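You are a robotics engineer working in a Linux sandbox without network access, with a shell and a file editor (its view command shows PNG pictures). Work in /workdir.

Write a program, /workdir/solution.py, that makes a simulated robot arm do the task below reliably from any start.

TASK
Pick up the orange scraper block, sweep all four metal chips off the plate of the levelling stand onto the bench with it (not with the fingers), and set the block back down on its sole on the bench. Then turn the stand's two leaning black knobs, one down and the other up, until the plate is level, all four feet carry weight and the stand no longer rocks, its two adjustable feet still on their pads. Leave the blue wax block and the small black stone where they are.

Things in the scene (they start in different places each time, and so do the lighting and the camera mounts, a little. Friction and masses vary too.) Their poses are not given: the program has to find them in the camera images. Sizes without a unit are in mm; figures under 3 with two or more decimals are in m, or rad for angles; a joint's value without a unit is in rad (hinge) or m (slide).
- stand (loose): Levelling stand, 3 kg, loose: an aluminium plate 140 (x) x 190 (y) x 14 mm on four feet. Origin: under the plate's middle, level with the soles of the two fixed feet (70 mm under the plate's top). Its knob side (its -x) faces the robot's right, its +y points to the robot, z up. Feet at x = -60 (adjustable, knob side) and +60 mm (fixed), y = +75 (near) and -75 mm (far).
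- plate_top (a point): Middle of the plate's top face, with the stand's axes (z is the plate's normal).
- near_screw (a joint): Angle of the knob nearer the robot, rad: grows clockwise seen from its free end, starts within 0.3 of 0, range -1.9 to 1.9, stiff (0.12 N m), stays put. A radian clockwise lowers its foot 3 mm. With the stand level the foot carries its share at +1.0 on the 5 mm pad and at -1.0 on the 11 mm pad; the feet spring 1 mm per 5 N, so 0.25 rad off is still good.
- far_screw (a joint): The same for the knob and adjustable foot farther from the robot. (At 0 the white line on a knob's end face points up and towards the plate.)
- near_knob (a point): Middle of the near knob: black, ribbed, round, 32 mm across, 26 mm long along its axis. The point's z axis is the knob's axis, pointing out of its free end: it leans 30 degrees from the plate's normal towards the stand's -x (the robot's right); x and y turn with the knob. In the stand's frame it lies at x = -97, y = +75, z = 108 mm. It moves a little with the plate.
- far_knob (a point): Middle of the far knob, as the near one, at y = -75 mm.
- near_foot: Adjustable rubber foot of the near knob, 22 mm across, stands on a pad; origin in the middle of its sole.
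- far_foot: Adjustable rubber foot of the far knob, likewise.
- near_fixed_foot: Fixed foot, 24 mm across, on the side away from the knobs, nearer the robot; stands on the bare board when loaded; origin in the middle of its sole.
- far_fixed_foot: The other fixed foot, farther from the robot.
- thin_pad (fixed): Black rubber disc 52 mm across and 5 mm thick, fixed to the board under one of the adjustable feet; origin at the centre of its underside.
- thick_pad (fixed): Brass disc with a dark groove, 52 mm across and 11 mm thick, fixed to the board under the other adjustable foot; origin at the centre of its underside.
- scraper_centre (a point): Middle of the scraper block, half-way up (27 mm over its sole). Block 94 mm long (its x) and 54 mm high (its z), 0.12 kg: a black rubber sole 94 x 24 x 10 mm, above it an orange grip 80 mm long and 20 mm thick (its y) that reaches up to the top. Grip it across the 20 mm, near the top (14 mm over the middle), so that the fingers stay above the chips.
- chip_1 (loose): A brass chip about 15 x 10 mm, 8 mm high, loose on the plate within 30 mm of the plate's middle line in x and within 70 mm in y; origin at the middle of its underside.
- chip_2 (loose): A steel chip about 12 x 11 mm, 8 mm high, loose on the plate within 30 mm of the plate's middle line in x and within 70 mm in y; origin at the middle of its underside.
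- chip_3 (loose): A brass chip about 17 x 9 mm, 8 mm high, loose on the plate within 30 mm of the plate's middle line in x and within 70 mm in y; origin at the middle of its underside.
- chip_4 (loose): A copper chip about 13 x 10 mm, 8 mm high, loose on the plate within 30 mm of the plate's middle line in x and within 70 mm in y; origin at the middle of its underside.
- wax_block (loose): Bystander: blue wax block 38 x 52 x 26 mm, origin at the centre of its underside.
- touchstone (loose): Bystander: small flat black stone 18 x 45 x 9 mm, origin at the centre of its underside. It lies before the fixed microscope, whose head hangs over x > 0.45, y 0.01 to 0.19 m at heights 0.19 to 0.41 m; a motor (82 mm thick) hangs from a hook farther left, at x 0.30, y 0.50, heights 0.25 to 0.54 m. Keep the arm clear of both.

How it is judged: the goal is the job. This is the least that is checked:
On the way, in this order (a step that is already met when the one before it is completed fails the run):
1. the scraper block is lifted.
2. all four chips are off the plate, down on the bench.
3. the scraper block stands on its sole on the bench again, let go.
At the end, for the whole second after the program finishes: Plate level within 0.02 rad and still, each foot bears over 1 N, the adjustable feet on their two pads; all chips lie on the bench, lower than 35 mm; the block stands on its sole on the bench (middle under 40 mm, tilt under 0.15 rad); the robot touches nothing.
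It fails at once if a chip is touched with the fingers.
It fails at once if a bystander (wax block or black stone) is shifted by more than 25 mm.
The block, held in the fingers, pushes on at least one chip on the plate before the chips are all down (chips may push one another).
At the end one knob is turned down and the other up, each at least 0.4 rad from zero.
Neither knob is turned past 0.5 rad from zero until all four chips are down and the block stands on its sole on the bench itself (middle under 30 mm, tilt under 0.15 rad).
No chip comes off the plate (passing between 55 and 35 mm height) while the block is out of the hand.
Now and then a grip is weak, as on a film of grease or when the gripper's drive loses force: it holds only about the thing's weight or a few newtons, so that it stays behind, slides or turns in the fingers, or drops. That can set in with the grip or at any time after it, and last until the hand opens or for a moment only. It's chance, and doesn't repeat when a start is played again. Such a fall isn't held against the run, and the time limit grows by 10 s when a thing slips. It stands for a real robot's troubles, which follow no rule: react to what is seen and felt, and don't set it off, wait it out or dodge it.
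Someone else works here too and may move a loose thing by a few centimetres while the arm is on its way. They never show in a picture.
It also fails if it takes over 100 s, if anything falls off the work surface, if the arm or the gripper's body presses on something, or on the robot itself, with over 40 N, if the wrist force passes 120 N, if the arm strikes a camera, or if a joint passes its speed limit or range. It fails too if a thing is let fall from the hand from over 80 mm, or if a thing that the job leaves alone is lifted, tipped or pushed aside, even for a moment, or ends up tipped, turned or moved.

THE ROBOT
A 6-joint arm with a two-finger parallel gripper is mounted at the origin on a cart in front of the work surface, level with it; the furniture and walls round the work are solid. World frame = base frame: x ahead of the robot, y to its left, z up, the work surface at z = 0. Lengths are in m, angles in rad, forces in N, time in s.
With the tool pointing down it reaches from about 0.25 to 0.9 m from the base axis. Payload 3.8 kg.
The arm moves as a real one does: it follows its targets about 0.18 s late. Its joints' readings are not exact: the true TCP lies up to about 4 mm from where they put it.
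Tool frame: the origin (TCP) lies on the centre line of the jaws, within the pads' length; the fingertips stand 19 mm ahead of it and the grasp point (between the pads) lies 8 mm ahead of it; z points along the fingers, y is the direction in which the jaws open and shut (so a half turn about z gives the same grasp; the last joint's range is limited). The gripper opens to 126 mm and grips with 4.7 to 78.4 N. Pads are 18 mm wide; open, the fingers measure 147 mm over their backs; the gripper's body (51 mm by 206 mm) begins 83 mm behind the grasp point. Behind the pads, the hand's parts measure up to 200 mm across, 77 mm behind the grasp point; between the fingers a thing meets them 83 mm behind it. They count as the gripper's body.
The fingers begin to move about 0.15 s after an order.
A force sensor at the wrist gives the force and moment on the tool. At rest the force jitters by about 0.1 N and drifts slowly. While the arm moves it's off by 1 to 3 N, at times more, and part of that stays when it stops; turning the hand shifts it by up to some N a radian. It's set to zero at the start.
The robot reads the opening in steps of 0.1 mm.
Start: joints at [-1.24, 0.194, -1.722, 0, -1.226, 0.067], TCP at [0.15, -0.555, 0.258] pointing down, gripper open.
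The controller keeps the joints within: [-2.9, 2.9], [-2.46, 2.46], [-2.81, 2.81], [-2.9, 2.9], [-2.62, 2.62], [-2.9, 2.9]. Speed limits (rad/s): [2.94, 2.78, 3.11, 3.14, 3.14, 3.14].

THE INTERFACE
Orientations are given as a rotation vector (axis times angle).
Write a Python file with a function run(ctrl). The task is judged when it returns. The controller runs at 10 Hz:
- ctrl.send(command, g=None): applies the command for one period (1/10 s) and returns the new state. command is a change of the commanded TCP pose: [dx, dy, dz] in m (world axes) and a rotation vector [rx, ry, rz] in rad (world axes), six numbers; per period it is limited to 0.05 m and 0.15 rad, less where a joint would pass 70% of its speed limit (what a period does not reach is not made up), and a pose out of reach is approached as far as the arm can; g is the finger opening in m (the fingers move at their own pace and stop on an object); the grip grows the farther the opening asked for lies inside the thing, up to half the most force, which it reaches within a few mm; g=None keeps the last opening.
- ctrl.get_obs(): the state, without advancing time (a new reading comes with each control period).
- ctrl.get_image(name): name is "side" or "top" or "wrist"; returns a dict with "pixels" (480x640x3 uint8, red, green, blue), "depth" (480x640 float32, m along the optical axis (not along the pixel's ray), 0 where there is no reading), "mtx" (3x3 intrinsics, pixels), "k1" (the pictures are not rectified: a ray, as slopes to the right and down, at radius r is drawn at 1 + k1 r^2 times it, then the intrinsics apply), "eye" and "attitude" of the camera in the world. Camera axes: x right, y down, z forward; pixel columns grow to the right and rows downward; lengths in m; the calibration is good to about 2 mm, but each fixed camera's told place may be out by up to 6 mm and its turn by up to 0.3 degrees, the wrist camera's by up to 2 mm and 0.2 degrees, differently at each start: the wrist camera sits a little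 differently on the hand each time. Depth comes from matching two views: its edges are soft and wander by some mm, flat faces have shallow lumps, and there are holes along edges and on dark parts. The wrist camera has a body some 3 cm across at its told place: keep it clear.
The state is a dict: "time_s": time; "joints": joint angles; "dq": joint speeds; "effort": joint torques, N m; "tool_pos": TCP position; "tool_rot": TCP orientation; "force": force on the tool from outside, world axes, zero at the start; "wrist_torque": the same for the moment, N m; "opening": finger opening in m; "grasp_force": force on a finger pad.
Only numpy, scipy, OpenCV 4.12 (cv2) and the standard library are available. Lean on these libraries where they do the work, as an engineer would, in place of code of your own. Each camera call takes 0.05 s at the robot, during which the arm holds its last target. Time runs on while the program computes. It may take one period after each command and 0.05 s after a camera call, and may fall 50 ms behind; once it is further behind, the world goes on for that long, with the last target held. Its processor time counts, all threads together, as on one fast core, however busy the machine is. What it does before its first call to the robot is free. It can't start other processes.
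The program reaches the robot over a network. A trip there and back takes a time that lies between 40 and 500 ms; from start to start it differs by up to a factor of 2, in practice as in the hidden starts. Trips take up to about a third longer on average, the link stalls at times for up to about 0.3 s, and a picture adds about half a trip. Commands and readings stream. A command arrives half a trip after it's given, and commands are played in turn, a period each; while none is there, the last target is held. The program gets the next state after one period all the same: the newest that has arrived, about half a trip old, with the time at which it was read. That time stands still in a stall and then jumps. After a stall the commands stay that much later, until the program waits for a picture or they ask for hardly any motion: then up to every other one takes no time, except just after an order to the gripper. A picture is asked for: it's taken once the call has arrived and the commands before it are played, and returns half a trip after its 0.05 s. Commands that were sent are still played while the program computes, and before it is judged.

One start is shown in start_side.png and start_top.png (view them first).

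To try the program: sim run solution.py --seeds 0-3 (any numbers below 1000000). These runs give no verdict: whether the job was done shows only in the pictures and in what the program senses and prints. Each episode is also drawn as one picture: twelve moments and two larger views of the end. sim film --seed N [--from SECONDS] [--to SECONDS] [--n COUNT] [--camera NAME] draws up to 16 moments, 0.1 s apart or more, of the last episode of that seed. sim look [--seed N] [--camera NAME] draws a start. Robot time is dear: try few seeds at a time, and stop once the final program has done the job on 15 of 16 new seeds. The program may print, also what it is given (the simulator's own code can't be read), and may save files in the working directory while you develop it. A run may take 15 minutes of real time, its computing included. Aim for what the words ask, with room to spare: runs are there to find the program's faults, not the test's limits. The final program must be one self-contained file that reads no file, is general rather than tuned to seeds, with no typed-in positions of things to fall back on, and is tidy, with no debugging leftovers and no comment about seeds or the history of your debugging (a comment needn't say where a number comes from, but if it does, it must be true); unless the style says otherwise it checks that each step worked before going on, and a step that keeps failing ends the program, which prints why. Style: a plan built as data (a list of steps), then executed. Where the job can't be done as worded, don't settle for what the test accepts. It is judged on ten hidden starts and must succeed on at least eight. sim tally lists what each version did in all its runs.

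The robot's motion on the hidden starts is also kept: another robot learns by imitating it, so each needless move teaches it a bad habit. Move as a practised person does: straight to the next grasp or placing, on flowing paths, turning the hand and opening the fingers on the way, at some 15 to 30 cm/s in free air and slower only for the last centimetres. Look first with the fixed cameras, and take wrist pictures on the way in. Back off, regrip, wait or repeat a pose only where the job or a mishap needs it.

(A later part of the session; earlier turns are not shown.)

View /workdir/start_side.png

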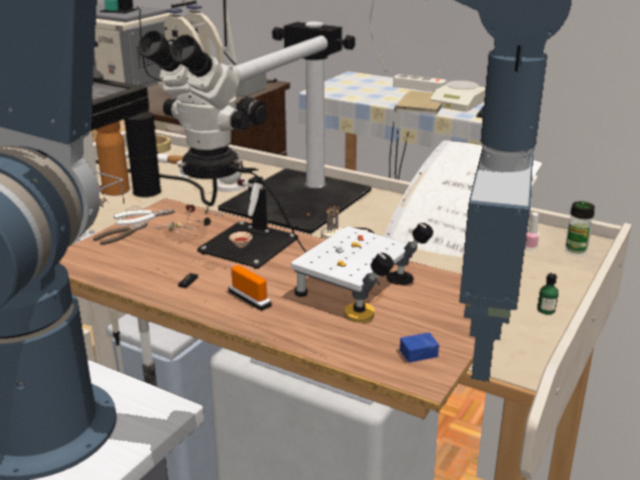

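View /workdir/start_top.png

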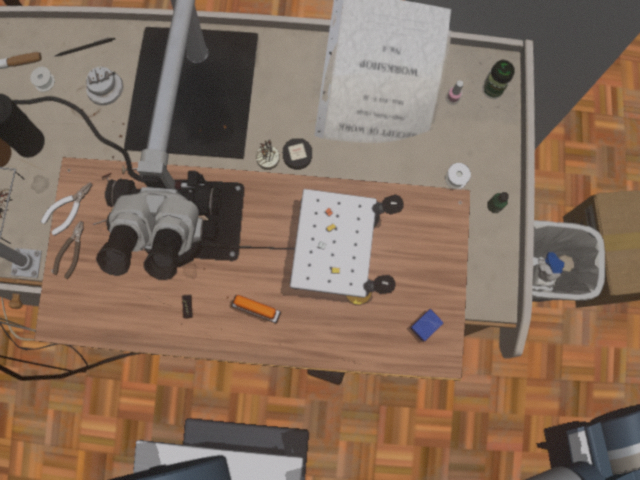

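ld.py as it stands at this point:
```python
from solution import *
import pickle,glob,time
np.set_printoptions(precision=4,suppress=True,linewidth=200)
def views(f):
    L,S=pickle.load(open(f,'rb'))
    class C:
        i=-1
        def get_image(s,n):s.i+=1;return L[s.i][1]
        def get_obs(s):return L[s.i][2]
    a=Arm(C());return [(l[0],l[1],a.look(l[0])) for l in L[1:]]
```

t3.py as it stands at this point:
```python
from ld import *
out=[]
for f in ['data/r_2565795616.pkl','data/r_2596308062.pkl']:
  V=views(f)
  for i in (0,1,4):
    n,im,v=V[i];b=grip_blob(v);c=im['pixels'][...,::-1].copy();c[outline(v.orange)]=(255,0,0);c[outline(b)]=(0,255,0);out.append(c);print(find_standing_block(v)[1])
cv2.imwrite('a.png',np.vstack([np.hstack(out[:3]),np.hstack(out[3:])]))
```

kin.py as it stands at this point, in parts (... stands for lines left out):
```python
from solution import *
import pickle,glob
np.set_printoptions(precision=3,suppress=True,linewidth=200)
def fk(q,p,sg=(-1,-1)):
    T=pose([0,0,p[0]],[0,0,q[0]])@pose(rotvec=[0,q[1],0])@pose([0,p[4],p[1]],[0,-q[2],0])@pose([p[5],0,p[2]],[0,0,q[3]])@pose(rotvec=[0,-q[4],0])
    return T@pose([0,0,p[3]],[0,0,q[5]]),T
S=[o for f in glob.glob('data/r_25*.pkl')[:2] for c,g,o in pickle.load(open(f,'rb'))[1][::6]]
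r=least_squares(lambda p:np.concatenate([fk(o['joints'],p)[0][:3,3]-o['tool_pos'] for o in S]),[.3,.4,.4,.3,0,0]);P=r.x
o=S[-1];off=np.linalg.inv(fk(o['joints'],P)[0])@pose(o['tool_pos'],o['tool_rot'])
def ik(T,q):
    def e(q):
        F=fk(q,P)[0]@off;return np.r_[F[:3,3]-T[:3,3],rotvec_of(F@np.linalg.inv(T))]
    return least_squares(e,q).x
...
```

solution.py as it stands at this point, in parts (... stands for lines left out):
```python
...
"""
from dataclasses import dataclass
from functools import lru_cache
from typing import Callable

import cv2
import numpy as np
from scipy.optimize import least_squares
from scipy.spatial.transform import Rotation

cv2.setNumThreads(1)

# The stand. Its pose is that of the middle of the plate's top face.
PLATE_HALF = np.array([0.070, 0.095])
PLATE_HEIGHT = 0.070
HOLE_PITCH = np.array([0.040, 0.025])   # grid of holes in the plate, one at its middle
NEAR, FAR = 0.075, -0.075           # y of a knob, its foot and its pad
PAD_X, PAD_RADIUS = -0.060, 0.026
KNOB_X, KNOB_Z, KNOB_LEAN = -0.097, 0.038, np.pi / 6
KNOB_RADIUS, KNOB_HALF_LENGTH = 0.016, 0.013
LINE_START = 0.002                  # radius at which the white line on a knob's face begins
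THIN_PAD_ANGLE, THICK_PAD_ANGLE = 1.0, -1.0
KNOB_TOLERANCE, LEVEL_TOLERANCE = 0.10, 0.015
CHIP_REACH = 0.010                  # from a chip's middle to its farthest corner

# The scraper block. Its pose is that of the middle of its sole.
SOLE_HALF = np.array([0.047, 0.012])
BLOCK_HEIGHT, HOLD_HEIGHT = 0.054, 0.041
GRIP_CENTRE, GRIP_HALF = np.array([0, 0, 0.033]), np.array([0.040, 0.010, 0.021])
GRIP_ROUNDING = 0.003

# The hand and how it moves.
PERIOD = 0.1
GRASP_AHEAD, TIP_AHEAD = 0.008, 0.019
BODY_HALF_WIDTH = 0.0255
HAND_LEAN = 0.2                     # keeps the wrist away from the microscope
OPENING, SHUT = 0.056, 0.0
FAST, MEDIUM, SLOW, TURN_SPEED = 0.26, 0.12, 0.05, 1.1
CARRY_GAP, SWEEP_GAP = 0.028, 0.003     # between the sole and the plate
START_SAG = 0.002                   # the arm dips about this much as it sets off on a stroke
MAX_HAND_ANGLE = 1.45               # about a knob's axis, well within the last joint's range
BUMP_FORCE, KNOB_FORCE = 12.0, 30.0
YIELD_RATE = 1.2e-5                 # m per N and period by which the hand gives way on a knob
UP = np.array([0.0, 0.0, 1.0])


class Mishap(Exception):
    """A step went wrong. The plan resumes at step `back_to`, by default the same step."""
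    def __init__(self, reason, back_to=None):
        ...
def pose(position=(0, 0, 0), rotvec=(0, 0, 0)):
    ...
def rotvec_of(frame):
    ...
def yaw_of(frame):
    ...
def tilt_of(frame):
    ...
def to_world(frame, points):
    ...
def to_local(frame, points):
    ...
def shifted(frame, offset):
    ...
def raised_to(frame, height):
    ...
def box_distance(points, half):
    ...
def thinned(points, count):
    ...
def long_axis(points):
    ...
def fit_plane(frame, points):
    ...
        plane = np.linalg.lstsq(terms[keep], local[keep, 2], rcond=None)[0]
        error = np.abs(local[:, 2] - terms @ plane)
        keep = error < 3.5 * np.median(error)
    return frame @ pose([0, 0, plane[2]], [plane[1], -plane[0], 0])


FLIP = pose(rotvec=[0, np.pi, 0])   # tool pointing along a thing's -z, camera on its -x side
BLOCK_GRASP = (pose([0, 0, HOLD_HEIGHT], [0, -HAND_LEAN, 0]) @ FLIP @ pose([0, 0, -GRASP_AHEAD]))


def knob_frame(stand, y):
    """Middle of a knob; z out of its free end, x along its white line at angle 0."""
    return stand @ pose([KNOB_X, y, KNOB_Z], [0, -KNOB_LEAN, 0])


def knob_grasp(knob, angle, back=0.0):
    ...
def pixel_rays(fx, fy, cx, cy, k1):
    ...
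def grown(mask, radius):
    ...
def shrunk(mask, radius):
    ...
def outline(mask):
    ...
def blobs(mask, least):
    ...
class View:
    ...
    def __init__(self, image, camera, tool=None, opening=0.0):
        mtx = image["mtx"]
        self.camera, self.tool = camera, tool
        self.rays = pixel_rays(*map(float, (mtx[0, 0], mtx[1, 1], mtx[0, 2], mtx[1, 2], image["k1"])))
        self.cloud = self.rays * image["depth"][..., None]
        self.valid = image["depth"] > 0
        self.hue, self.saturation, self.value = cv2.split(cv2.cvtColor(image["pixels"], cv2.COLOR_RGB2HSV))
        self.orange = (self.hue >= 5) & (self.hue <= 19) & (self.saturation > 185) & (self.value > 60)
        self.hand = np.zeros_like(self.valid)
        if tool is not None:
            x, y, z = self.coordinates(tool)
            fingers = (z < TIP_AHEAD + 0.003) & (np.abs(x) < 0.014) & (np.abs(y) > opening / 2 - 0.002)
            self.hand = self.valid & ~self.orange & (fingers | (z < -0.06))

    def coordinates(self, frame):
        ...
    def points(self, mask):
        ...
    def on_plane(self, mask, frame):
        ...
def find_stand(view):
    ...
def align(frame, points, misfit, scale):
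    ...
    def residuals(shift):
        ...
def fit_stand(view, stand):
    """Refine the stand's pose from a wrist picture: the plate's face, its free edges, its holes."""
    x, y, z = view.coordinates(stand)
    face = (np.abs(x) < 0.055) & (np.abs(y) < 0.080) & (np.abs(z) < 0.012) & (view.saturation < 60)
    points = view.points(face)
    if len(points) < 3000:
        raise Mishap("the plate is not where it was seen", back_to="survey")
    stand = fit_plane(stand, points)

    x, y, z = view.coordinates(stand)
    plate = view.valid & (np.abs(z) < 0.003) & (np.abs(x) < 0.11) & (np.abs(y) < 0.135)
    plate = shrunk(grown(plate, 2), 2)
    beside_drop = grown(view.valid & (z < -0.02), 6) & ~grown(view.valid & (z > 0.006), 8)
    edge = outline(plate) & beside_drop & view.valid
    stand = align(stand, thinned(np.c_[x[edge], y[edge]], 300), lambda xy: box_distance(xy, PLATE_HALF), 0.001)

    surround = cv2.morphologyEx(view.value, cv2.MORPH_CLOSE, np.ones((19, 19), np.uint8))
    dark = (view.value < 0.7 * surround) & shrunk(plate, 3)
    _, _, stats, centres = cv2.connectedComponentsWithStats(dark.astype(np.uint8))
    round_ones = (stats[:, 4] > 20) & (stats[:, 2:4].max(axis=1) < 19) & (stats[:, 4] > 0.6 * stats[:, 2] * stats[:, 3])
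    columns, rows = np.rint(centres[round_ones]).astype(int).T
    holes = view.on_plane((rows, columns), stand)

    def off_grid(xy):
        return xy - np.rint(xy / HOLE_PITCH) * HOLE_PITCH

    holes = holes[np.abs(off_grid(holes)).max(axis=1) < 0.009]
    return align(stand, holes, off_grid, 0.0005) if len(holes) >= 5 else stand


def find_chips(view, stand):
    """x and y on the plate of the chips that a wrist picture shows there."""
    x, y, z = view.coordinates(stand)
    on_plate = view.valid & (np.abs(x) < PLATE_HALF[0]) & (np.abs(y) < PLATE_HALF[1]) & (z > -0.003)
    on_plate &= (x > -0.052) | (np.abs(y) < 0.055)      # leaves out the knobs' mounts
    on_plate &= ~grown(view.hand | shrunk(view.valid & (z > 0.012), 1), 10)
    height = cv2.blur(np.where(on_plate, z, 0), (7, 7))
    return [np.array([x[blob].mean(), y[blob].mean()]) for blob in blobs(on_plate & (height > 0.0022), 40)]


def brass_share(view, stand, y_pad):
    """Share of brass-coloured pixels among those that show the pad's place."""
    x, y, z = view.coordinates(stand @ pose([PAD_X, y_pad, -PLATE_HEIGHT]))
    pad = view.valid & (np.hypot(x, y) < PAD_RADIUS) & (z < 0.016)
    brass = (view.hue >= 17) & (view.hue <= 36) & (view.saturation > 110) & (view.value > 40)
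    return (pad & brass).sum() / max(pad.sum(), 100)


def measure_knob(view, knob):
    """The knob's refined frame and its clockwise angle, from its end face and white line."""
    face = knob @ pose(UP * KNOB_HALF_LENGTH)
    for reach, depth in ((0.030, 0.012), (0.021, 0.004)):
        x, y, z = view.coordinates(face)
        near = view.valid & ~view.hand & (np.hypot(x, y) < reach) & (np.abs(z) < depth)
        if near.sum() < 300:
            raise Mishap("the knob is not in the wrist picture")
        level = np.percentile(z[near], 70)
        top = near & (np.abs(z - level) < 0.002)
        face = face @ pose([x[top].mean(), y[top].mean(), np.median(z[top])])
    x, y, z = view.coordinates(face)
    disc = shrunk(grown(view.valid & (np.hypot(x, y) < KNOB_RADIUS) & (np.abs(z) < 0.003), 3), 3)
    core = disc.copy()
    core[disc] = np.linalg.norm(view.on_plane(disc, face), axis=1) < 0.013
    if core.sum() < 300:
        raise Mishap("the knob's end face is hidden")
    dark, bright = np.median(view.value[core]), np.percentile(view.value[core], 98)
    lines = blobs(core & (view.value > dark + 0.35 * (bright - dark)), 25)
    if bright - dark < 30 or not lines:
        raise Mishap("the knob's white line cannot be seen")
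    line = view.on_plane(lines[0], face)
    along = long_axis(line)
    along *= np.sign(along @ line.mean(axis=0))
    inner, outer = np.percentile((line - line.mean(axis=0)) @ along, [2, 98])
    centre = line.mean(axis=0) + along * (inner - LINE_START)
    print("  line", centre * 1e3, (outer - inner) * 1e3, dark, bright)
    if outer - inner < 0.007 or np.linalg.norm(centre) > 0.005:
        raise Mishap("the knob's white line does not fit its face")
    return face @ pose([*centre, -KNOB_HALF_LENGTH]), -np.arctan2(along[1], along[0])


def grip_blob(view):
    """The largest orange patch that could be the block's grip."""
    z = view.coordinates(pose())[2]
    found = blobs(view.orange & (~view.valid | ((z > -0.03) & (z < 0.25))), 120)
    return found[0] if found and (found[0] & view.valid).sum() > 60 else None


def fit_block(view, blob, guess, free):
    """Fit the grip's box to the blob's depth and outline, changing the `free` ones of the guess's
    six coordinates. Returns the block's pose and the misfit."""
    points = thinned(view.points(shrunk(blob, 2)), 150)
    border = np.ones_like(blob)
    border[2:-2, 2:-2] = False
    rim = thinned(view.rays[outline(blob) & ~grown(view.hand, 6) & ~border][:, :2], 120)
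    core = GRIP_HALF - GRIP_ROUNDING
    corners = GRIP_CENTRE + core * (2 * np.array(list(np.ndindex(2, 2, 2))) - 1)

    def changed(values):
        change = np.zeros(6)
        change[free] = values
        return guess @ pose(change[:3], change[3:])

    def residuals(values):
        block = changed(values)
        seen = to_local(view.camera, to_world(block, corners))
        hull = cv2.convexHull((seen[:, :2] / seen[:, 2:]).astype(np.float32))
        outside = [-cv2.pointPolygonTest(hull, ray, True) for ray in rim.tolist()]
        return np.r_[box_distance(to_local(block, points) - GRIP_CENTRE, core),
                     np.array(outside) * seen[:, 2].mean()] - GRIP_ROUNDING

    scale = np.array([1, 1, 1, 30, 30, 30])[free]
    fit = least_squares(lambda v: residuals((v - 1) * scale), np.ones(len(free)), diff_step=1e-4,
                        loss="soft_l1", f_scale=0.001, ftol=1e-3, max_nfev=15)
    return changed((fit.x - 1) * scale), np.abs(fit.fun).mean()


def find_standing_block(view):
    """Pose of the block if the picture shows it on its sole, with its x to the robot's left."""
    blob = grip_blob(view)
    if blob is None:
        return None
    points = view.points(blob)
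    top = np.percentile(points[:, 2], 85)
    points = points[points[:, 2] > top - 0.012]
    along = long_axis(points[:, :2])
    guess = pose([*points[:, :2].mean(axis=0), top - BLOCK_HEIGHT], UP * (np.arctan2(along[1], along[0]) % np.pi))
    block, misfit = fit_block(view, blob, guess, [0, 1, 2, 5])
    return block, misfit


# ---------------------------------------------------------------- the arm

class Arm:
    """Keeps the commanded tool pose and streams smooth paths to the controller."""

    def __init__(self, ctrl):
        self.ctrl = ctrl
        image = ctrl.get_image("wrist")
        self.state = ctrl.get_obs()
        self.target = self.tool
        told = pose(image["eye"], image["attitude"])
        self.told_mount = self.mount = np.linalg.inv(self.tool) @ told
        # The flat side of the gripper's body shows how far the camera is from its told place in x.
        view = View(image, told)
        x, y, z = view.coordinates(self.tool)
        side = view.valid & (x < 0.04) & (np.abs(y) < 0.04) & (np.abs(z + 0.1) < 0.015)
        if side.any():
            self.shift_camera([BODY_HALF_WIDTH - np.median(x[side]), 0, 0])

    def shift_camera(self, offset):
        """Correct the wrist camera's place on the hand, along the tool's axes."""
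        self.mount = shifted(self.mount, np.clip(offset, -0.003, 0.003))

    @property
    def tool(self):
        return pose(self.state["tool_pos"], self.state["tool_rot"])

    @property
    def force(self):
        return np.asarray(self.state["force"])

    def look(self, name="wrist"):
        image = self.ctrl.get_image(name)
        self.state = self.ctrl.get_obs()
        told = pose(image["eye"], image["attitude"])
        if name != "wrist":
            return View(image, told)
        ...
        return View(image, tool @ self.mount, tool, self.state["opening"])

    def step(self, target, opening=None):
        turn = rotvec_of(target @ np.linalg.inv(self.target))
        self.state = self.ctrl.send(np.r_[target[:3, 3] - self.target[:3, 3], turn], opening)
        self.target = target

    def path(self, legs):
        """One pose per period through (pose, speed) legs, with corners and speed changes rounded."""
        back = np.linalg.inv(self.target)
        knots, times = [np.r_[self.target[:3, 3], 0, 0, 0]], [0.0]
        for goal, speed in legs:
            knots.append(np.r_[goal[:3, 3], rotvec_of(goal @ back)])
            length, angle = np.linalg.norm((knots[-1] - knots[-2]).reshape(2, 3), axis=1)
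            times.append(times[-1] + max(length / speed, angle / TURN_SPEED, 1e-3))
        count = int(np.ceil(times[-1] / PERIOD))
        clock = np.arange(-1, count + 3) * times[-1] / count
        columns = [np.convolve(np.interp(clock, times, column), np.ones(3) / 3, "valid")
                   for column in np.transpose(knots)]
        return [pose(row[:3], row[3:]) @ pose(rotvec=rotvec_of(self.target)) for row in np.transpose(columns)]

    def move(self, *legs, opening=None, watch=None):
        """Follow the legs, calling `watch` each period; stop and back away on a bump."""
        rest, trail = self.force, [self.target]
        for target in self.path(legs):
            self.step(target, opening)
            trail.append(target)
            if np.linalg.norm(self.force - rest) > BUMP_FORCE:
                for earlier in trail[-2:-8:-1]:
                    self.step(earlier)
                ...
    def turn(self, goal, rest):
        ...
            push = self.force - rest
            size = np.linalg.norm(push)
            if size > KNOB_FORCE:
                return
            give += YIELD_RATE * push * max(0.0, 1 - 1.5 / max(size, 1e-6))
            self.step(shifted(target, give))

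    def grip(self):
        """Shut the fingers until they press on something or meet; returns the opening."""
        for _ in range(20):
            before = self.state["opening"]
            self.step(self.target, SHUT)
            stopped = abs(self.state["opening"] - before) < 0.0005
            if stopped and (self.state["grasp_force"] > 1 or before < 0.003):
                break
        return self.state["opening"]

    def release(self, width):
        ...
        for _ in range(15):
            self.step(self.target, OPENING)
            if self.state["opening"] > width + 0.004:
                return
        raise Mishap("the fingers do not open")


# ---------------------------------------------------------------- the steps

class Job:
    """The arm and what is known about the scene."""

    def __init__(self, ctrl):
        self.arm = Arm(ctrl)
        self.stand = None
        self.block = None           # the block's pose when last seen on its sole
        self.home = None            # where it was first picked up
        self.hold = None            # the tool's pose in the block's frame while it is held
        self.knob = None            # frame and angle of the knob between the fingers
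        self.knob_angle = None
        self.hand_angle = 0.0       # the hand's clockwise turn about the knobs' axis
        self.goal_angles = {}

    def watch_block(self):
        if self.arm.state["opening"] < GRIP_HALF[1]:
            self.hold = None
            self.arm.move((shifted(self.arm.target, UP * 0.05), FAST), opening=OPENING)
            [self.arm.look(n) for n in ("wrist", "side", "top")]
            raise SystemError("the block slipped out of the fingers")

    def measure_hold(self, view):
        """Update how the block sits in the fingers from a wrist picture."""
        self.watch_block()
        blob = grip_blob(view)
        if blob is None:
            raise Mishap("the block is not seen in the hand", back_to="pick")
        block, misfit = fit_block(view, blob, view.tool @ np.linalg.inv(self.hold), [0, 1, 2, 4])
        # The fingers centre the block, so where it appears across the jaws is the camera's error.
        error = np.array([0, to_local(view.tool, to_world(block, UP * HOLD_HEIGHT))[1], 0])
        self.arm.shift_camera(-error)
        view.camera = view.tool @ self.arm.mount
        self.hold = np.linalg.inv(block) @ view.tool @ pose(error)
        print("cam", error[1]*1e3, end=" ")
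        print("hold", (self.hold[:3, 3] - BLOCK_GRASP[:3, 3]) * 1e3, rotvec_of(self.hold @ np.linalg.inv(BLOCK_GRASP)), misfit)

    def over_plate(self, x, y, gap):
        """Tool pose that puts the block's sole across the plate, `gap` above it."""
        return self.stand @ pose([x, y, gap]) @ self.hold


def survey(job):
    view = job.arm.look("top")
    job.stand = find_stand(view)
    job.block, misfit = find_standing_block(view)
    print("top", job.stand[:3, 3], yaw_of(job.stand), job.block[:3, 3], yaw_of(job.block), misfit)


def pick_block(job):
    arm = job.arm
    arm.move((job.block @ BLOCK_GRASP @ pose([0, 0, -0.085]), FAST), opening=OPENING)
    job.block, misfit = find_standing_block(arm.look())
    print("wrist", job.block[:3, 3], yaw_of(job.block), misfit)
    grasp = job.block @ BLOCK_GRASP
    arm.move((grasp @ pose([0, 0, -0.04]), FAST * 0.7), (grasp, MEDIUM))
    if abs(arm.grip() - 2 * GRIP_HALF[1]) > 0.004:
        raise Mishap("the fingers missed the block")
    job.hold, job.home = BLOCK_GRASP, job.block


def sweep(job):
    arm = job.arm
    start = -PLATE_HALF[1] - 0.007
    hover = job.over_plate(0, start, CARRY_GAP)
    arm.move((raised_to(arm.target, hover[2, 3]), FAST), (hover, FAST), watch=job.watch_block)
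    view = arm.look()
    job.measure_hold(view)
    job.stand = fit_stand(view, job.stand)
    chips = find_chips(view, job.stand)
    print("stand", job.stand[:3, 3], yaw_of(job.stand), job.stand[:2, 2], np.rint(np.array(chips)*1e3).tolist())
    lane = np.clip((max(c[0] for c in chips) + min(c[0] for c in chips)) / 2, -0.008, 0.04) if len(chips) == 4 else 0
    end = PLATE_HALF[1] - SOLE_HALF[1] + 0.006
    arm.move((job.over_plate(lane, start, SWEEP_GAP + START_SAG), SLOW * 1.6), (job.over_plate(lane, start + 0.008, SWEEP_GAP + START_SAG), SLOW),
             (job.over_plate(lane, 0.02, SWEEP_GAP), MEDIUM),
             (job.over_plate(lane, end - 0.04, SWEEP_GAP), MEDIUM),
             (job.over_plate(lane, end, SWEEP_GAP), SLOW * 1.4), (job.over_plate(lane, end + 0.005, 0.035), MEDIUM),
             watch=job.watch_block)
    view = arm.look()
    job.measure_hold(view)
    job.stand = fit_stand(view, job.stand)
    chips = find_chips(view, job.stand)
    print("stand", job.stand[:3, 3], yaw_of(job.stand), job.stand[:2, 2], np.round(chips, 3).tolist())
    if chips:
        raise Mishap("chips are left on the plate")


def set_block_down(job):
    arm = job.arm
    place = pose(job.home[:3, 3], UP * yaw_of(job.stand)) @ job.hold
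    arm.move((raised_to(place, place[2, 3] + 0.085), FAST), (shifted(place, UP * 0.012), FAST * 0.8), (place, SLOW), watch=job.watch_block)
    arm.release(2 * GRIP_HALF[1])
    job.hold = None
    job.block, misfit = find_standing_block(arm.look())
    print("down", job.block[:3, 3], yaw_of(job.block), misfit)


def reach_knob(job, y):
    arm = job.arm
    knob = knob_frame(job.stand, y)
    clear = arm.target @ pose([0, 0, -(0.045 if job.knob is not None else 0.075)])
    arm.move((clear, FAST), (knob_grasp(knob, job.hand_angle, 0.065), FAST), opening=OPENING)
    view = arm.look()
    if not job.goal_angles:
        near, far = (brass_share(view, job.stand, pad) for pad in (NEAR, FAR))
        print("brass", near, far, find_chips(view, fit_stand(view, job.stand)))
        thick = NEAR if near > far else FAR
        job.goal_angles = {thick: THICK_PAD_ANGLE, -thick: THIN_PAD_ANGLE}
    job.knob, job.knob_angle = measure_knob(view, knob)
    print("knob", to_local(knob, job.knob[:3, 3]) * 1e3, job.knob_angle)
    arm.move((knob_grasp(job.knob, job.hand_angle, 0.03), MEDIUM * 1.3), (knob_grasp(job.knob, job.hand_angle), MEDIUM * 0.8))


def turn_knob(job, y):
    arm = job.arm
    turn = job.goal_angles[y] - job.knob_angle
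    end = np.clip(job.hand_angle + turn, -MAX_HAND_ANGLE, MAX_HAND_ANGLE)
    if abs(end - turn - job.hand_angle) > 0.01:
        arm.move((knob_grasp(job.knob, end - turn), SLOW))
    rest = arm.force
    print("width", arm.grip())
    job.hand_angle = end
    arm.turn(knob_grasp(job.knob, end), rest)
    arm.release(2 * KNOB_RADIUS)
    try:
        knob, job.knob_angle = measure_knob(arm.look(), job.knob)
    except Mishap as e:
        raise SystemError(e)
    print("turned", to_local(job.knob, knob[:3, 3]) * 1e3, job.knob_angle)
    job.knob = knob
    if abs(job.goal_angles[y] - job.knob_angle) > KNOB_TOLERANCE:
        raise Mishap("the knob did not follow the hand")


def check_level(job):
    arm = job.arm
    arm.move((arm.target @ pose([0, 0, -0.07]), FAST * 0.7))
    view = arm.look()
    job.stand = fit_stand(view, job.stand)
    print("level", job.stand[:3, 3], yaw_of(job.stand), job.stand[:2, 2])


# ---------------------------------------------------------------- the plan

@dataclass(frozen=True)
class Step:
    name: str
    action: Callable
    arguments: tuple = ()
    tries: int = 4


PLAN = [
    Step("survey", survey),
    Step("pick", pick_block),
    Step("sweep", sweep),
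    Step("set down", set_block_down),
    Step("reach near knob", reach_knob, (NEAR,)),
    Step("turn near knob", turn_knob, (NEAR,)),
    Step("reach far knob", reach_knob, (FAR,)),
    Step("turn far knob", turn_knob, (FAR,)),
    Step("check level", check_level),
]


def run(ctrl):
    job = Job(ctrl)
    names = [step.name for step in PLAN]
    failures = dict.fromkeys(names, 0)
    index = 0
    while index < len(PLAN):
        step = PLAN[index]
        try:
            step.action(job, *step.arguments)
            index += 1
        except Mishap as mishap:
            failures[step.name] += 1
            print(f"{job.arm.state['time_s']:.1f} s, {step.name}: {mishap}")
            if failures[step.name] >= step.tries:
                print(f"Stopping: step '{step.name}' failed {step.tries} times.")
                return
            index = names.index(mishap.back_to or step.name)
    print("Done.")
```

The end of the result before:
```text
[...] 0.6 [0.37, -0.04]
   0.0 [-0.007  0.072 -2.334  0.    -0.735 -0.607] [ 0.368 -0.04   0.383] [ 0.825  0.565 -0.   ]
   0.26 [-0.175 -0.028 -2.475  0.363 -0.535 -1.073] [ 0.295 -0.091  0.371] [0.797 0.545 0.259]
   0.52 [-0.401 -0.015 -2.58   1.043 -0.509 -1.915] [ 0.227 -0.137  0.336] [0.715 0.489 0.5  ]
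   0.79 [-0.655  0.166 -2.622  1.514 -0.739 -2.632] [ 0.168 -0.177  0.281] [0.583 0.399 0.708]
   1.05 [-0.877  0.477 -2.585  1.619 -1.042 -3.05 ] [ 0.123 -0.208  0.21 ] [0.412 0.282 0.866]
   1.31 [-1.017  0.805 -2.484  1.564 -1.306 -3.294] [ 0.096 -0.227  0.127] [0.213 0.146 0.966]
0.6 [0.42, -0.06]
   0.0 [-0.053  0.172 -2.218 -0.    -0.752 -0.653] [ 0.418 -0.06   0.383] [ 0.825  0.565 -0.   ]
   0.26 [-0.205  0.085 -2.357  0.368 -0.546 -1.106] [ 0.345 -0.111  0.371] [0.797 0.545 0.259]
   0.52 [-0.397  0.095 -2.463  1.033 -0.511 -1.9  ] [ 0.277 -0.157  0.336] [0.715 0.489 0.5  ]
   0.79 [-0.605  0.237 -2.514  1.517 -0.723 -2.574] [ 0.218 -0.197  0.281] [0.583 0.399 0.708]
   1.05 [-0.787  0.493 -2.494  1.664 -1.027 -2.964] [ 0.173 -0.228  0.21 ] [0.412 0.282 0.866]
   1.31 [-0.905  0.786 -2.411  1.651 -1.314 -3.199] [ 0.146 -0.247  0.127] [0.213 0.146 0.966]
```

```bash
cd /workdir; cp solution.py old1.py; python - <<'E'
s=open('solution.py').read()
def rep(a,b):
    global s
    assert s.count(a)==1,a
    s=s.replace(a,b)
def between(a,b,new):
    global s
    i=s.index(a);j=s.index(b,i) if b else len(s);s=s[:i]+new+s[j:]
rep("import Rotation","import Rotation, Slerp")
rep("from scipy.optimize","from scipy.ndimage import uniform_filter1d\nfrom scipy.optimize")
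rep("CHIP_REACH = 0.010                  # from a chip's middle to its farthest corner\n","CHIP_COUNT = 4\n")
rep("HAND_LEAN = 0.2                     # keeps the wrist away from the microscope\nOPENING, SHUT = 0.056, 0.0\n",
"""HAND_LEAN = 0.2                     # on the block; keeps the wrist away from the microscope
HOVER = 0.065                       # how far short of a grasp the wrist picture is taken
OPENING, WIDE, SHUT = 0.056, 0.116, 0.0
FIRM_GRIP = 25.0
""")
rep("BUMP_FORCE, KNOB","MAX_LAST_JOINT = 2.7\nBUMP_FORCE, KNOB")
rep("BLOCK_GRASP = (pose([0, 0, HOLD_HEIGHT], [0, -HAND_LEAN, 0]) @ FLIP @ pose([0, 0, -GRASP_AHEAD]))\n",
'''BLOCK_GRASP = pose(UP * HOLD_HEIGHT, [0, -HAND_LEAN, 0]) @ FLIP @ pose(-UP * GRASP_AHEAD)


def backed(tool, distance):
    """The tool pose drawn back along the fingers."""
    return tool @ pose(-UP * distance)


def on_sole(block, tilt=0.3):
    return block is not None and tilt_of(block) < tilt


def set_on(block, height):
    """How far the block must rise for its sole's lowest corner to be at that height."""
    return height - block[2, 3] + np.abs(block[2, :2]) @ SOLE_HALF
''')
rep("def set_on(","def rise_to(")
rep("        self.orange = (self.hue >= 5) & (self.hue <= 19) & (self.saturation > 185) & (self.value > 60)\n",
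"""        self.orange = (self.hue >= 5) & (self.hue <= 19) & (self.saturation > 185) & (self.value > 60)
        self.orange |= (self.value > 245) & (self.hue >= 12) & (self.hue <= 30) & (self.saturation > 165)
""")
rep("        # The fingers centre","        # The fingers centre")
rep("    holes = holes[np.abs(off","    print('   edge err',np.median(off_grid(holes),axis=0)*1e3,len(holes))\n    holes = holes[np.abs(off")
between("def find_chips","def brass_share",'''def raised_spots(view, frame, region, least):
    """x and y in the frame of the chip-sized bumps on its xy plane within the region."""
    x, y, z = view.coordinates(frame)
    region = region & view.valid & (z > -0.003) & ~grown(view.hand | shrunk(view.valid & (z > 0.012), 1), 10)
    height = cv2.blur(np.where(region, z, 0), (7, 7))
    spots = [(x[blob].mean(), y[blob].mean()) for blob in blobs(region & (height > 0.0022), least)]
    return np.reshape(spots, (-1, 2))


def find_chips(view, stand):
    """x and y on the plate of the chips that a wrist picture shows there."""
    x, y, _ = view.coordinates(stand)
    plate = (np.abs(x) < PLATE_HALF[0]) & (np.abs(y) < PLATE_HALF[1])
    knob_mounts = (x < -0.052) & (np.abs(y) > 0.055)
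    return raised_spots(view, stand, plate & ~knob_mounts, 40)


def fit_bench(view):
    """The work surface as a wrist picture shows it."""
    points = view.points(np.abs(view.coordinates(pose())[2]) < 0.008)
    return fit_plane(pose(), points) if len(points) > 3000 else pose()


def clear_place(view, stand, home):
    """The pose for the block nearest to `home` that is clear of the stand and the fallen chips."""
    bench = fit_bench(view)
    x, y, _ = view.coordinates(bench)
    chips = raised_spots(view, bench, np.hypot(x - home[0, 3], y - home[1, 3]) < 0.13, 20)
    # The stand with the strip where the chips land, part of which the hand hides.
    zone = to_world(stand, np.mgrid[-0.07:0.07:15j, -0.095:0.125:23j, 0:1].reshape(3, -1).T)
    obstacles = np.r_[zone, np.c_[chips, np.zeros(len(chips))]]

    def cost(place):
        clearance = box_distance(to_local(place, obstacles)[:, :2], SOLE_HALF).min()
        return np.linalg.norm(place[:2, 3] - home[:2, 3]) + 10 * max(0.0, 0.025 - clearance)

    place = pose(home[:3, 3], UP * yaw_of(stand))
    return min((shifted(place, [dx, dy, 0]) for dx in np.linspace(-0.02, 0.02, 5)
                for dy in np.linspace(-0.01, 0.03, 5)), key=cost)


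''')
rep('''    print("  line", centre * 1e3, (outer - inner) * 1e3, dark, bright)\n''','')
between("def grip_blob","# ---------------------------------------------------------------- the arm",'''def grip_blob(view):
    """The largest orange patch low over the bench, which is the block's grip, or None."""
    z = view.coordinates(pose())[2]
    orange = shrunk(grown(view.orange & (~view.valid | ((z > -0.03) & (z < 0.25))), 2), 2)
    for blob in blobs(orange, 120)[:3]:
        points = view.points(blob)
        if len(points) > 60 and np.ptp(points, axis=0).max() > 0.035:
            return blob
    return None


def fit_block(view, blob, guess, free):
    """Fit the grip's box to the blob's depth and outline, changing the `free` ones of the guess's
    six coordinates. Returns the block's pose and the mean misfit."""
    points = thinned(view.points(shrunk(blob, 2)), 150)
    border = np.ones_like(blob)
    border[2:-2, 2:-2] = False
    rim = thinned(view.rays[outline(blob) & ~grown(view.hand, 6) & ~border][:, :2], 100).tolist()
    core = GRIP_HALF - GRIP_ROUNDING
    corners = GRIP_CENTRE + core * (2 * np.array(list(np.ndindex(2, 2, 2))) - 1)
    depth_weight = 1.0 if view.tool is not None else 0.1    # the fixed cameras' depth is blurred

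    def changed(values):
        change = np.zeros(6)
        change[free] = values - 1       # offset by 1 so that the relative difference step is even
        return guess @ pose(change[:3], 30 * change[3:])

    def residuals(values):
        block = changed(values)
        seen = to_local(view.camera, to_world(block, corners))
        hull = cv2.convexHull((seen[:, :2] / seen[:, 2:]).astype(np.float32))
        outside = -np.array([cv2.pointPolygonTest(hull, ray, True) for ray in rim]) * seen[:, 2].mean()
        off_face = box_distance(to_local(block, points) - GRIP_CENTRE, core)
        return np.r_[depth_weight * (off_face - GRIP_ROUNDING), outside - GRIP_ROUNDING]

    fit = least_squares(residuals, np.ones(len(free)), diff_step=1e-4, loss="soft_l1", f_scale=0.001,
                        ftol=1e-3, max_nfev=20)
    return changed(fit.x), np.abs(fit.fun).mean()


def find_block(view):
    """The block's pose, or None. A fixed camera's is rough and always taken to be on its sole."""
    blob = grip_blob(view)
    if blob is None:
        return None
    points = view.points(blob)
    top = np.percentile(points[:, 2], 85)
    flat = points[points[:, 2] > top - 0.012, :2]
    along = long_axis(flat)
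    summit = pose([*flat.mean(axis=0), top], UP * (np.arctan2(along[1], along[0]) % np.pi))
    block, misfit = fit_block(view, blob, summit @ pose(-UP * BLOCK_HEIGHT), [0, 1, 2, 5])
    print("   misfit", misfit * 1e3, block[:3, 3], yaw_of(block))
    supported = min(abs(block[2, 3]), abs(block[2, 3] - PLATE_HEIGHT)) < 0.007
    if view.tool is None or (misfit < 0.0012 and supported):
        return block

    # Try it tilted, on either side and on either end. The grip looks the same from above and
    # from below, so the black sole has to tell which way round it lies.
    fits = []
    for turn in ([0, 0], [0, np.pi / 2], [np.pi / 2, np.pi / 2]):
        guess = summit @ pose(rotvec=Rotation.from_euler("YX", turn[::-1] if turn[0] else turn).as_rotvec())
        if turn == [0, np.pi / 2]:
            guess = summit @ pose(rotvec=[np.pi / 2, 0, 0])
        elif turn[0]:
            guess = summit @ pose(rotvec=[0, np.pi / 2, 0])
        guess = shifted(guess @ pose(-GRIP_CENTRE), -UP * (np.abs(guess[2, :3]) @ GRIP_HALF))
        fits.append(fit_block(view, blob, guess, [0, 1, 2, 3, 4, 5]))
    block, misfit = min(fits, key=lambda fit: fit[1])

    def sole_pixels(candidate):
        x, y, z = view.coordinates(candidate)
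        sole = (np.abs(x) < 0.05) & (np.abs(y) < 0.015) & (np.abs(z - 0.005) < 0.005)
        return (sole & view.valid & ~view.hand & (view.value < 60)).sum() + 20 * on_sole(candidate)

    block = max(block, block @ pose(2 * GRIP_CENTRE, [np.pi, 0, 0]), key=sole_pixels)
    print("   fallen", [f[1] * 1e3 for f in fits], block)
    if misfit > 0.002:
        return None
    return block if block[1, 0] > 0 else block @ pose(rotvec=UP * np.pi)


''')
between("    for turn in ([0, 0]","        guess = shifted(guess @",'''    for turn in ([0, 0, 0], [np.pi / 2, 0, 0], [0, np.pi / 2, 0]):
        guess = summit @ pose(rotvec=turn)
''')
rep("on either side and on either end","on its side and on its end")
between("    def path(self","    def move(",'''    def path(self, legs):
        """One pose per period through (pose, speed) legs, with corners and speed changes rounded."""
        knots, times = [self.target], [0.0]
        for goal, speed in legs:
            change = np.linalg.inv(knots[-1]) @ goal
            length, angle = np.linalg.norm(change[:3, 3]), np.linalg.norm(rotvec_of(change))
            times.append(times[-1] + max(length / speed, angle / TURN_SPEED, 1e-3))
            knots.append(goal)
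        knots = np.array(knots)
        count = int(np.ceil(times[-1] / PERIOD))
        clock = np.r_[np.linspace(0, times[-1], count + 1), times[-1]]
        positions = np.transpose([np.interp(clock, times, axis) for axis in knots[:, :3, 3].T])
        positions = uniform_filter1d(positions, 3, axis=0, mode="nearest")
        turns = Slerp(times, Rotation.from_matrix(knots[:, :3, :3]))(clock)
        windows = np.clip(np.arange(len(clock))[:, None] + [-1, 0, 1], 0, len(clock) - 1)
        return [pose(position, turns[window].mean().as_rotvec()) for position, window in zip(positions, windows)]

''')
between("    def grip(self)","# ---------------------------------------------------------------- the steps",'''    def grip(self, width):
        """Shut the fingers on a thing of that width; if the grip is wrong, open them again."""
        before = self.state["opening"]
        for _ in range(15):
            self.step(self.target, SHUT)
            opening, force = self.state["opening"], self.state["grasp_force"]
            if opening < 0.003 or (force > 0.3 and (force > FIRM_GRIP or abs(opening - before) < 0.0003)):
                if force > FIRM_GRIP and abs(opening - width) < 0.002 or abs(opening - before) < 0.0003:
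                    break
            before = opening
        if abs(opening - width) > 0.004 or force < FIRM_GRIP:
            self.release(width)
            raise Mishap("the grip is weak" if abs(opening - width) <= 0.004 else "the fingers missed")

    def release(self, width):
        """Open the fingers until they are clear of a thing of that width."""
        for _ in range(15):
            self.step(self.target, OPENING if width < OPENING else WIDE)
            if self.state["opening"] > width + 0.004:
                return
        raise Mishap("the fingers do not open")


''')
between("            if opening < 0.003 or","            before = opening",'''            firm = force > FIRM_GRIP and abs(opening - width) < 0.002
            stalled = abs(opening - before) < 0.0003 and (force > 0.3 or opening < width + 0.002)
            if firm or stalled:
                break
''')
between("class Job:",None,'''class Job:
    """The arm and what is known about the scene."""

    def __init__(self, ctrl):
        self.arm = Arm(ctrl)
        self.stand = None
        self.block = None           # the block's pose when last seen out of the hand, None if lost
        self.home = None            # where on the bench it was picked up
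        self.place = None           # where it is to be set down
        self.hold = None            # the tool's pose in the block's frame, while it is held
        self.chips_left = True
        self.goal_angles = {}       # by the knob's y
        self.knob = None            # frame of the knob that the hand is at
        self.knob_angle = None
        self.hand_angle = 0.0       # the hand's clockwise turn about the knobs' axis

    # Conditions of the plan's steps.

    def holds_block(self):
        return self.hold is not None

    def block_lost(self):
        return not self.holds_block() and self.block is None

    def block_fallen(self):
        return not self.holds_block() and not on_sole(self.block)

    def needs_block(self):
        parked = on_sole(self.block, 0.08) and self.block[2, 3] < 0.005
        return not self.holds_block() and (self.chips_left or not parked)

    def has_chips(self):
        return self.chips_left

    # The block in the hand.

    def lose_block(self, reason):
        self.hold = self.block = None
        raise Mishap(reason, back_to="find block")

    def watch_block(self):
        if self.arm.state["opening"] < 1.5 * GRIP_HALF[1]:
            self.lose_block("the block slipped out of the fingers")

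    def look_with_block(self):
        """Take a wrist picture; update how the block sits in the fingers and the stand's pose."""
        view = self.arm.look()
        self.watch_block()
        blob = grip_blob(view)
        if blob is None:
            self.lose_block("the block is not seen in the hand")
        block, misfit = fit_block(view, blob, view.tool @ np.linalg.inv(self.hold), [0, 1, 2, 4])
        if misfit > 0.002:
            self.lose_block("the block is askew in the hand")
        # The fingers centre the block, so where it appears across the jaws is the camera's error.
        error = np.array([0, to_local(view.tool, to_world(block, UP * HOLD_HEIGHT))[1], 0])
        self.arm.shift_camera(-error)
        view.camera = view.tool @ self.arm.mount
        self.hold = np.linalg.inv(block) @ view.tool @ pose(error)
        self.stand = fit_stand(view, self.stand)
        print("hold", error[1] * 1e3, (self.hold[:3, 3] - BLOCK_GRASP[:3, 3]) * 1e3, rotvec_of(self.hold @ np.linalg.inv(BLOCK_GRASP))[1], misfit * 1e3, "stand", self.stand[:3, 3], np.rint(find_chips(view, self.stand) * 1e3).tolist())
        return view

    def over_plate(self, x, y, gap):
        """Tool pose that puts the block's sole across the plate, `gap` above it."""
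        return self.stand @ pose([x, y, gap]) @ self.hold

    def carry(self, *legs):
        self.arm.move(*legs, watch=self.watch_block)


STROKE_START = -PLATE_HALF[1] - 0.007
STROKE_END = PLATE_HALF[1] - SOLE_HALF[1] + 0.006      # the sole's front just past the plate's edge


def survey(job):
    view = job.arm.look("top")
    stand = find_stand(view)
    if stand is None:
        raise Mishap("the stand is not in the top picture")
    job.stand = stand
    if job.home is None:
        job.home = job.block = find_block(view)


def find_lost_block(job):
    """Open the hand, clear it from wherever the block fell, and try each camera."""
    arm = job.arm
    arm.release(2 * GRIP_HALF[1])
    if arm.target[2, 3] < 0.19:
        arm.move((raised_to(arm.target, min(0.2, arm.target[2, 3] + HOVER)), FAST))
    for camera in ("wrist", "side", "top"):
        job.block = find_block(arm.look(camera))
        if job.block is not None:
            return
    raise Mishap("no camera shows the block")


def reach_block(job):
    """Bring the open hand over the block and measure its pose from there."""
    arm = job.arm
    upright = job.block
    if not on_sole(upright):
        upright = pose(to_world(upright, GRIP_CENTRE) - UP * 0.02, UP * yaw_of(job.stand))
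    hover = backed(upright @ BLOCK_GRASP, HOVER)
    legs = [(hover, FAST)]
    if np.linalg.norm(hover[:2, 3] - arm.target[:2, 3]) > 0.05 and arm.target[2, 3] < 0.22:
        legs = [(raised_to(arm.target, 0.16), FAST), (raised_to(hover, 0.16), FAST)] + legs
    arm.move(*legs, opening=OPENING)
    job.knob, job.hand_angle = None, 0.0
    job.block = find_block(arm.look())
    if job.block is None:
        job.lose_block("the block is not in the wrist picture")
    if on_sole(job.block, 0.08) and job.block[2, 3] < 0.005 and job.place is None:
        job.home = job.block


def stand_block_up(job):
    """Take a toppled block from above, swing the hand down sideways and let it go on its sole."""
    arm, block = job.arm, job.block
    if abs(block[2, 2]) > 0.6:
        raise Mishap("the block lies in a way that the hand cannot right", back_to="reach block")
    upper = np.argmax(np.abs(block[2, :2]))
    width = 2 * GRIP_HALF[1 - upper]
    spot = to_world(block, np.sign(block[2, upper]) * GRIP_HALF[upper] * np.eye(3)[upper] + UP * 0.038)
    bearing = np.arctan2(spot[1], spot[0])

    def hand(position, camera_side, lean):
        """Grasp point at the position, the camera towards an azimuth, leaning towards it."""
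        return backed(pose(position, UP * (camera_side + np.pi)) @ pose(rotvec=[0, -lean, 0]) @ FLIP, GRASP_AHEAD)

    def swing(position, first, last):
        return [(hand(position, side, 0), FAST) for side in np.linspace(first, last, 4)[1:]]

    # The camera goes on the sole's side; the hand leans the other way, but not towards the microscope.
    side = (np.arctan2(-block[1, 2], -block[0, 2]) - bearing + np.pi) % (2 * np.pi) - np.pi
    side = bearing + np.clip(side, -MAX_LAST_JOINT, MAX_LAST_JOINT)
    grasp = hand(spot + UP * 0.002, side, -0.25 * (1 - max(0.0, block[1, 2])))
    above = np.r_[spot[:2], 0.16]
    arm.move(*swing(above, yaw_of(arm.target), side), (backed(grasp, 0.04), FAST), (grasp, SLOW),
             opening=OPENING if width < OPENING else WIDE)
    arm.grip(width)

    # It is let go in front of the stand, with the hand leaning to the robot's right and back.
    lying = pose(spot, UP * (side - np.arctan2(-block[1, 2], -block[0, 2]))) @ pose(-spot) @ block
    hold = np.linalg.inv(lying) @ grasp
    x, y, _ = to_local(job.stand, job.home[:3, 3])
    place = to_world(job.stand, [max(x, 0.14), max(y, 0.145), 0])
    last_side = -0.75 * np.pi
    final = hand(place, last_side, 1.1)
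    final = shifted(final, UP * rise_to(final @ np.linalg.inv(hold), job.home[2, 3] + 0.002))
    job.carry((raised_to(grasp, 0.14), FAST), *swing(above, side, last_side),
              (hand(np.r_[place[:2], 0.14], last_side, 0.3), FAST), (shifted(final, UP * 0.03), FAST), (final, SLOW))
    arm.release(width)
    upright = pose(np.r_[place[:2], 0], UP * yaw_of(job.stand))
    arm.move((backed(final, 0.05), MEDIUM), (backed(upright @ BLOCK_GRASP, HOVER), FAST))
    job.block = find_block(arm.look())
    if not on_sole(job.block):
        job.lose_block("the block did not stay on its sole")


def grip_block(job):
    grasp = job.block @ BLOCK_GRASP
    job.arm.move((backed(grasp, 0.035), 0.7 * FAST), (grasp, MEDIUM), opening=OPENING)
    job.arm.grip(2 * GRIP_HALF[1])
    job.hold = BLOCK_GRASP


def sweep(job):
    """Carry the block to the plate's far edge, then draw the chips over the near edge in one stroke."""
    arm = job.arm
    hover = job.over_plate(0, STROKE_START, CARRY_GAP)
    job.carry((raised_to(arm.target, hover[2, 3]), FAST), (hover, FAST))
    chips = find_chips(job.look_with_block(), job.stand)
    lane, start = 0.0, STROKE_START
    if len(chips) >= CHIP_COUNT or (len(chips) and job.place is not None):
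        # Centre the stroke on the chips (all of them, or those a stroke has left), clear of the knobs.
        lane = np.clip((chips[:, 0].min() + min(chips[:, 0].max(), chips[:, 0].min() + 0.07)) / 2, -0.008, 0.045)
    if len(chips):
        start = min(start, chips[:, 1].min() - SOLE_HALF[1] - 0.016)
    first_gap = SWEEP_GAP + START_SAG
    job.carry((job.over_plate(lane, start, first_gap), 1.6 * SLOW),
              (job.over_plate(lane, start + 0.008, first_gap), SLOW),
              (job.over_plate(lane, 0.02, SWEEP_GAP), MEDIUM),
              (job.over_plate(lane, STROKE_END - 0.04, SWEEP_GAP), MEDIUM),
              (job.over_plate(lane, STROKE_END, SWEEP_GAP), 1.4 * SLOW))
    job.chips_left = False
    if arm.state["grasp_force"] < FIRM_GRIP:
        job.lose_block("the grip has gone weak, so the block is left on the plate for a new one")


def check_plate(job):
    """Lift the block off the plate and see that no chip is left and where the block can go."""
    view_pose = job.over_plate(0, STROKE_END + 0.005, 0.035)
    legs = [(view_pose, 1.3 * MEDIUM)]
    if np.linalg.norm(view_pose[:2, 3] - job.arm.target[:2, 3]) > 0.03:
        legs = [(raised_to(job.arm.target, view_pose[2, 3]), FAST), (view_pose, FAST)]
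    job.carry(*legs)
    view = job.look_with_block()
    job.place = clear_place(view, job.stand, job.home)
    print("place", job.place[:3, 3] - job.home[:3, 3])
    job.chips_left = len(find_chips(view, job.stand)) > 0
    if job.chips_left:
        raise Mishap("chips are left on the plate", back_to="sweep")


def set_block_down(job):
    arm = job.arm
    down = job.place @ BLOCK_GRASP
    down = shifted(down, UP * rise_to(down @ np.linalg.inv(job.hold), job.place[2, 3] - 0.0005))
    job.carry((shifted(down, UP * 0.085), FAST), (shifted(down, UP * 0.012), 0.8 * FAST), (down, SLOW))
    arm.release(2 * GRIP_HALF[1])
    job.hold = None
    job.block = find_block(arm.look())
    if job.needs_block():
        job.lose_block("the block does not stand flat on the bench")


def reach_knob(job, y):
    """Bring the open hand onto the knob's axis, measure the knob, and put the fingers round it."""
    arm = job.arm
    hover = knob_grasp(knob_frame(job.stand, y), job.hand_angle, HOVER)
    clear = backed(arm.target, 0.05)
    if job.knob is None:
        clear = raised_to(clear, 0.125)
    arm.move((clear, FAST), (hover, FAST), opening=OPENING)
    view = arm.look()
    job.stand = fit_stand(view, job.stand)
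    if not job.goal_angles:
        job.chips_left = len(find_chips(view, job.stand)) > 0
        if job.chips_left:
            raise Mishap("chips are left on the plate", back_to="reach block")
        near, far = (brass_share(view, job.stand, pad) for pad in (NEAR, FAR))
        print("brass", near, far)
        if abs(near - far) < 0.2:
            raise Mishap("the brass pad cannot be told from the black one")
        thick = NEAR if near > far else FAR
        job.goal_angles = {thick: THICK_PAD_ANGLE, -thick: THIN_PAD_ANGLE}
    job.knob, job.knob_angle = measure_knob(view, knob_frame(job.stand, y))
    print("knob", to_local(knob_frame(job.stand, y), job.knob[:3, 3]) * 1e3, job.knob_angle)
    arm.move((knob_grasp(job.knob, job.hand_angle, 0.03), 0.7 * FAST), (knob_grasp(job.knob, job.hand_angle), MEDIUM))


def turn_knob(job, y):
    """Turn the knob between the fingers to its goal, let go, and read its white line."""
    arm, goal = job.arm, job.goal_angles[y]
    if job.knob_angle is None:
        job.knob, job.knob_angle = measure_knob(arm.look(), job.knob)
    turn = goal - job.knob_angle
    if abs(turn) < KNOB_TOLERANCE:
        return
    end = np.clip(job.hand_angle + turn, -MAX_HAND_ANGLE, MAX_HAND_ANGLE)
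    start = knob_grasp(job.knob, end - turn)
    if not np.allclose(start, arm.target, atol=0.001):
        arm.move((start, SLOW))
    job.hand_angle, rest = end - turn, arm.force
    arm.grip(2 * KNOB_RADIUS)
    job.hand_angle, job.knob_angle = end, None
    arm.turn(knob_grasp(job.knob, end), rest)
    arm.release(2 * KNOB_RADIUS)
    job.knob, job.knob_angle = measure_knob(arm.look(), job.knob)
    print("turned", job.knob_angle)
    if abs(goal - job.knob_angle) > KNOB_TOLERANCE:
        raise Mishap(f"the knob is at {job.knob_angle:.2f} rad, not {goal:.2f}")


def check_level(job):
    """Draw the hand off the knob and compare the plate's face with the bench."""
    job.arm.move((backed(job.arm.target, HOVER), 0.8 * FAST))
    view = job.arm.look()
    job.stand = fit_stand(view, job.stand)
    tilt = tilt_of(np.linalg.inv(fit_bench(view)) @ job.stand)
    if tilt > LEVEL_TOLERANCE:
        raise Mishap(f"the plate is {tilt:.3f} rad off level")
    print(f"The plate is level to {tilt:.3f} rad.")


# ---------------------------------------------------------------- the plan

@dataclass(frozen=True)
class Step:
    name: str
    action: Callable
    arguments: tuple = ()
    only_if: Callable = lambda job: True
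    back_to: str = ""               # where to resume after a mishap; by default at this step
    tries: int = 4


PLAN = [
    Step("survey", survey),
    Step("find block", find_lost_block, only_if=Job.block_lost),
    Step("reach block", reach_block, only_if=Job.needs_block),
    Step("stand block up", stand_block_up, only_if=Job.block_fallen, back_to="reach block"),
    Step("grip block", grip_block, only_if=Job.needs_block, back_to="reach block"),
    Step("sweep", sweep, only_if=Job.has_chips),
    Step("check plate", check_plate, only_if=Job.holds_block),
    Step("set block down", set_block_down, only_if=Job.holds_block, back_to="check plate"),
    Step("reach near knob", reach_knob, (NEAR,)),
    Step("turn near knob", turn_knob, (NEAR,)),
    Step("reach far knob", reach_knob, (FAR,)),
    Step("turn far knob", turn_knob, (FAR,)),
    Step("check level", check_level, back_to="reach near knob", tries=2),
]


def run(ctrl):
    job = Job(ctrl)
    names = [step.name for step in PLAN]
    failures = dict.fromkeys(names, 0)
    index = 0
    while index < len(PLAN):
        step = PLAN[index]
        try:
            if step.only_if(job):
                step.action(job, *step.arguments)
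            index += 1
        except Mishap as mishap:
            failures[step.name] += 1
            print(f"{job.arm.state['time_s']:.1f} s, {step.name}: {mishap}")
            if failures[step.name] >= step.tries:
                print(f"Stopping: the step '{step.name}' has failed {step.tries} times.")
                return
            index = names.index(mishap.back_to or step.back_to or step.name)
    print("Done.")
''')
open('solution.py','w').write(s)
E
cat > t3.py <<'E'
from ld import *
for f in sorted(glob.glob('data/r_25*.pkl')):
  V=views(f);s=find_stand(V[0][2]);print(f)
  for i in (0,1,4):
    t=time.process_time();b=find_block(V[i][2])
    if i==1:h=b
  for i in (2,3):
    t=time.process_time();v=V[i][2];s=fit_stand(v,s);print(find_chips(v,s).tolist(),clear_place(v,s,h)[:3,3]-h[:3,3],time.process_time()-t)
E
OMP_NUM_THREADS=1 python t3.py | cut -c1-170
```

```text
data/r_2556726081.pkl
   misfit 1.3451156684600976 [ 0.4193 -0.0413 -0.0017] 1.1417231937656964
   misfit 0.8058276820082195 [ 0.4117 -0.0401 -0.0018] 1.212726388166139
   misfit 0.5805500190755402 [ 0.4106 -0.0412 -0.0017] 1.3743423800366483
   edge err [0.6304 1.3414] 21
[[-0.022999664768576622, 0.05828789249062538], [-0.018092559650540352, -0.015135478228330612], [-0.00557031249627471, -0.045127369463443756], [0.001514859264716506, 0.013
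   edge err [ 0.9487 -2.8148] 19
[] [0. 0. 0.] 0.0874425750000003
data/r_2558090633.pkl
   misfit 1.0235366452688748 [ 0.4259 -0.0428 -0.0069] 1.6561886788746318
   misfit 0.7081825720177694 [ 0.428  -0.0485 -0.0023] 1.6713080225943795
   misfit 0.5298880443945743 [ 0.4286 -0.05   -0.0018] 1.7517882239555715
   edge err [0.3984 0.6992] 22
[[-0.011319897137582302, -0.017736025154590607], [0.014075181446969509, 0.048956871032714844], [-0.004911285825073719, 0.012983118183910847], [0.011389072984457016, -0.05
   edge err [ 0.9326 -2.4726] 20
[] [0. 0. 0.] 0.052508948999999916
data/r_2559302462.pkl
   misfit 1.3396691451044882 [ 0.4168 -0.0576 -0.0026] 1.7021105957197118
   misfit 0.7051060896494842 [ 0.4024 -0.0348 -0.0011] 1.726331704095325
   misfit 0.5090765722372552 [ 0.4013 -0.0365 -0.0011] 1.6032713776296785
   edge err [0.4569 2.0802] 18
[[0.0048072123900055885, 0.05781031399965286], [0.02288595773279667, -0.02170816995203495], [0.0039997161366045475, -0.055143944919109344], [0.0068372623063623905, 0.0201
   edge err [ 0.7096 -0.8485] 19
[] [0. 0. 0.] 0.05757313799999997
data/r_2565795616.pkl
   misfit 1.1507691488898713 [ 0.3954 -0.0604 -0.0045] 1.7070324066072682
   misfit 0.7911184087074994 [ 0.404  -0.0735 -0.0026] 1.7252093849400039
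   misfit 0.47783983527262736 [ 0.4018 -0.0753 -0.0023] 1.396101463873493
   edge err [0.6328 0.9795] 22
[[0.0011635258561000228, -0.010969826951622963], [0.008846716023981571, 0.05337769538164139], [0.009614524431526661, 0.016013726592063904], [0.02106262370944023, -0.05471
   edge err [ 1.2924 -2.0358] 21
[] [-0.01  0.    0.  ] 0.04698892099999963
data/r_2596308062.pkl
   misfit 1.1517986449684847 [ 0.3863 -0.0399  0.0001] 1.479618669550761
   misfit 0.8621226718792772 [ 0.3835 -0.039  -0.0033] 1.5566988164063156
   misfit 0.5020121807902891 [ 0.3826 -0.0406 -0.0029] 1.4830551704135992
   edge err [0.412  1.6523] 17
[[-0.011687259189784527, -0.01151865441352129], [0.024019870907068253, 0.06095867604017258], [-0.0004139948287047446, 0.020893365144729614], [0.018666643649339676, -0.056
   edge err [ 0.5511 -2.0656] 20
[] [0. 0. 0.] 0.05508009199999986
data/r_2597143717.pkl
   misfit 1.4034126537110363 [ 0.3918 -0.0501 -0.0042] 2.02998639805989
   misfit 0.8366068954675036 [ 0.3928 -0.0488 -0.0031] 1.9897381043142355
   misfit 0.5155272311802718 [ 0.392  -0.0504 -0.0031] 1.403172169096578
   edge err [0.1939 2.4501] 18
[[0.014318280853331089, 0.0631047785282135], [0.02225562557578087, -0.015030557289719582], [0.0216806810349226, 0.012360414490103722], [-0.0007347523351199925, -0.0501492
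   edge err [ 0.7257 -2.7764] 20
[] [0. 0. 0.] 0.07614928799999987
```

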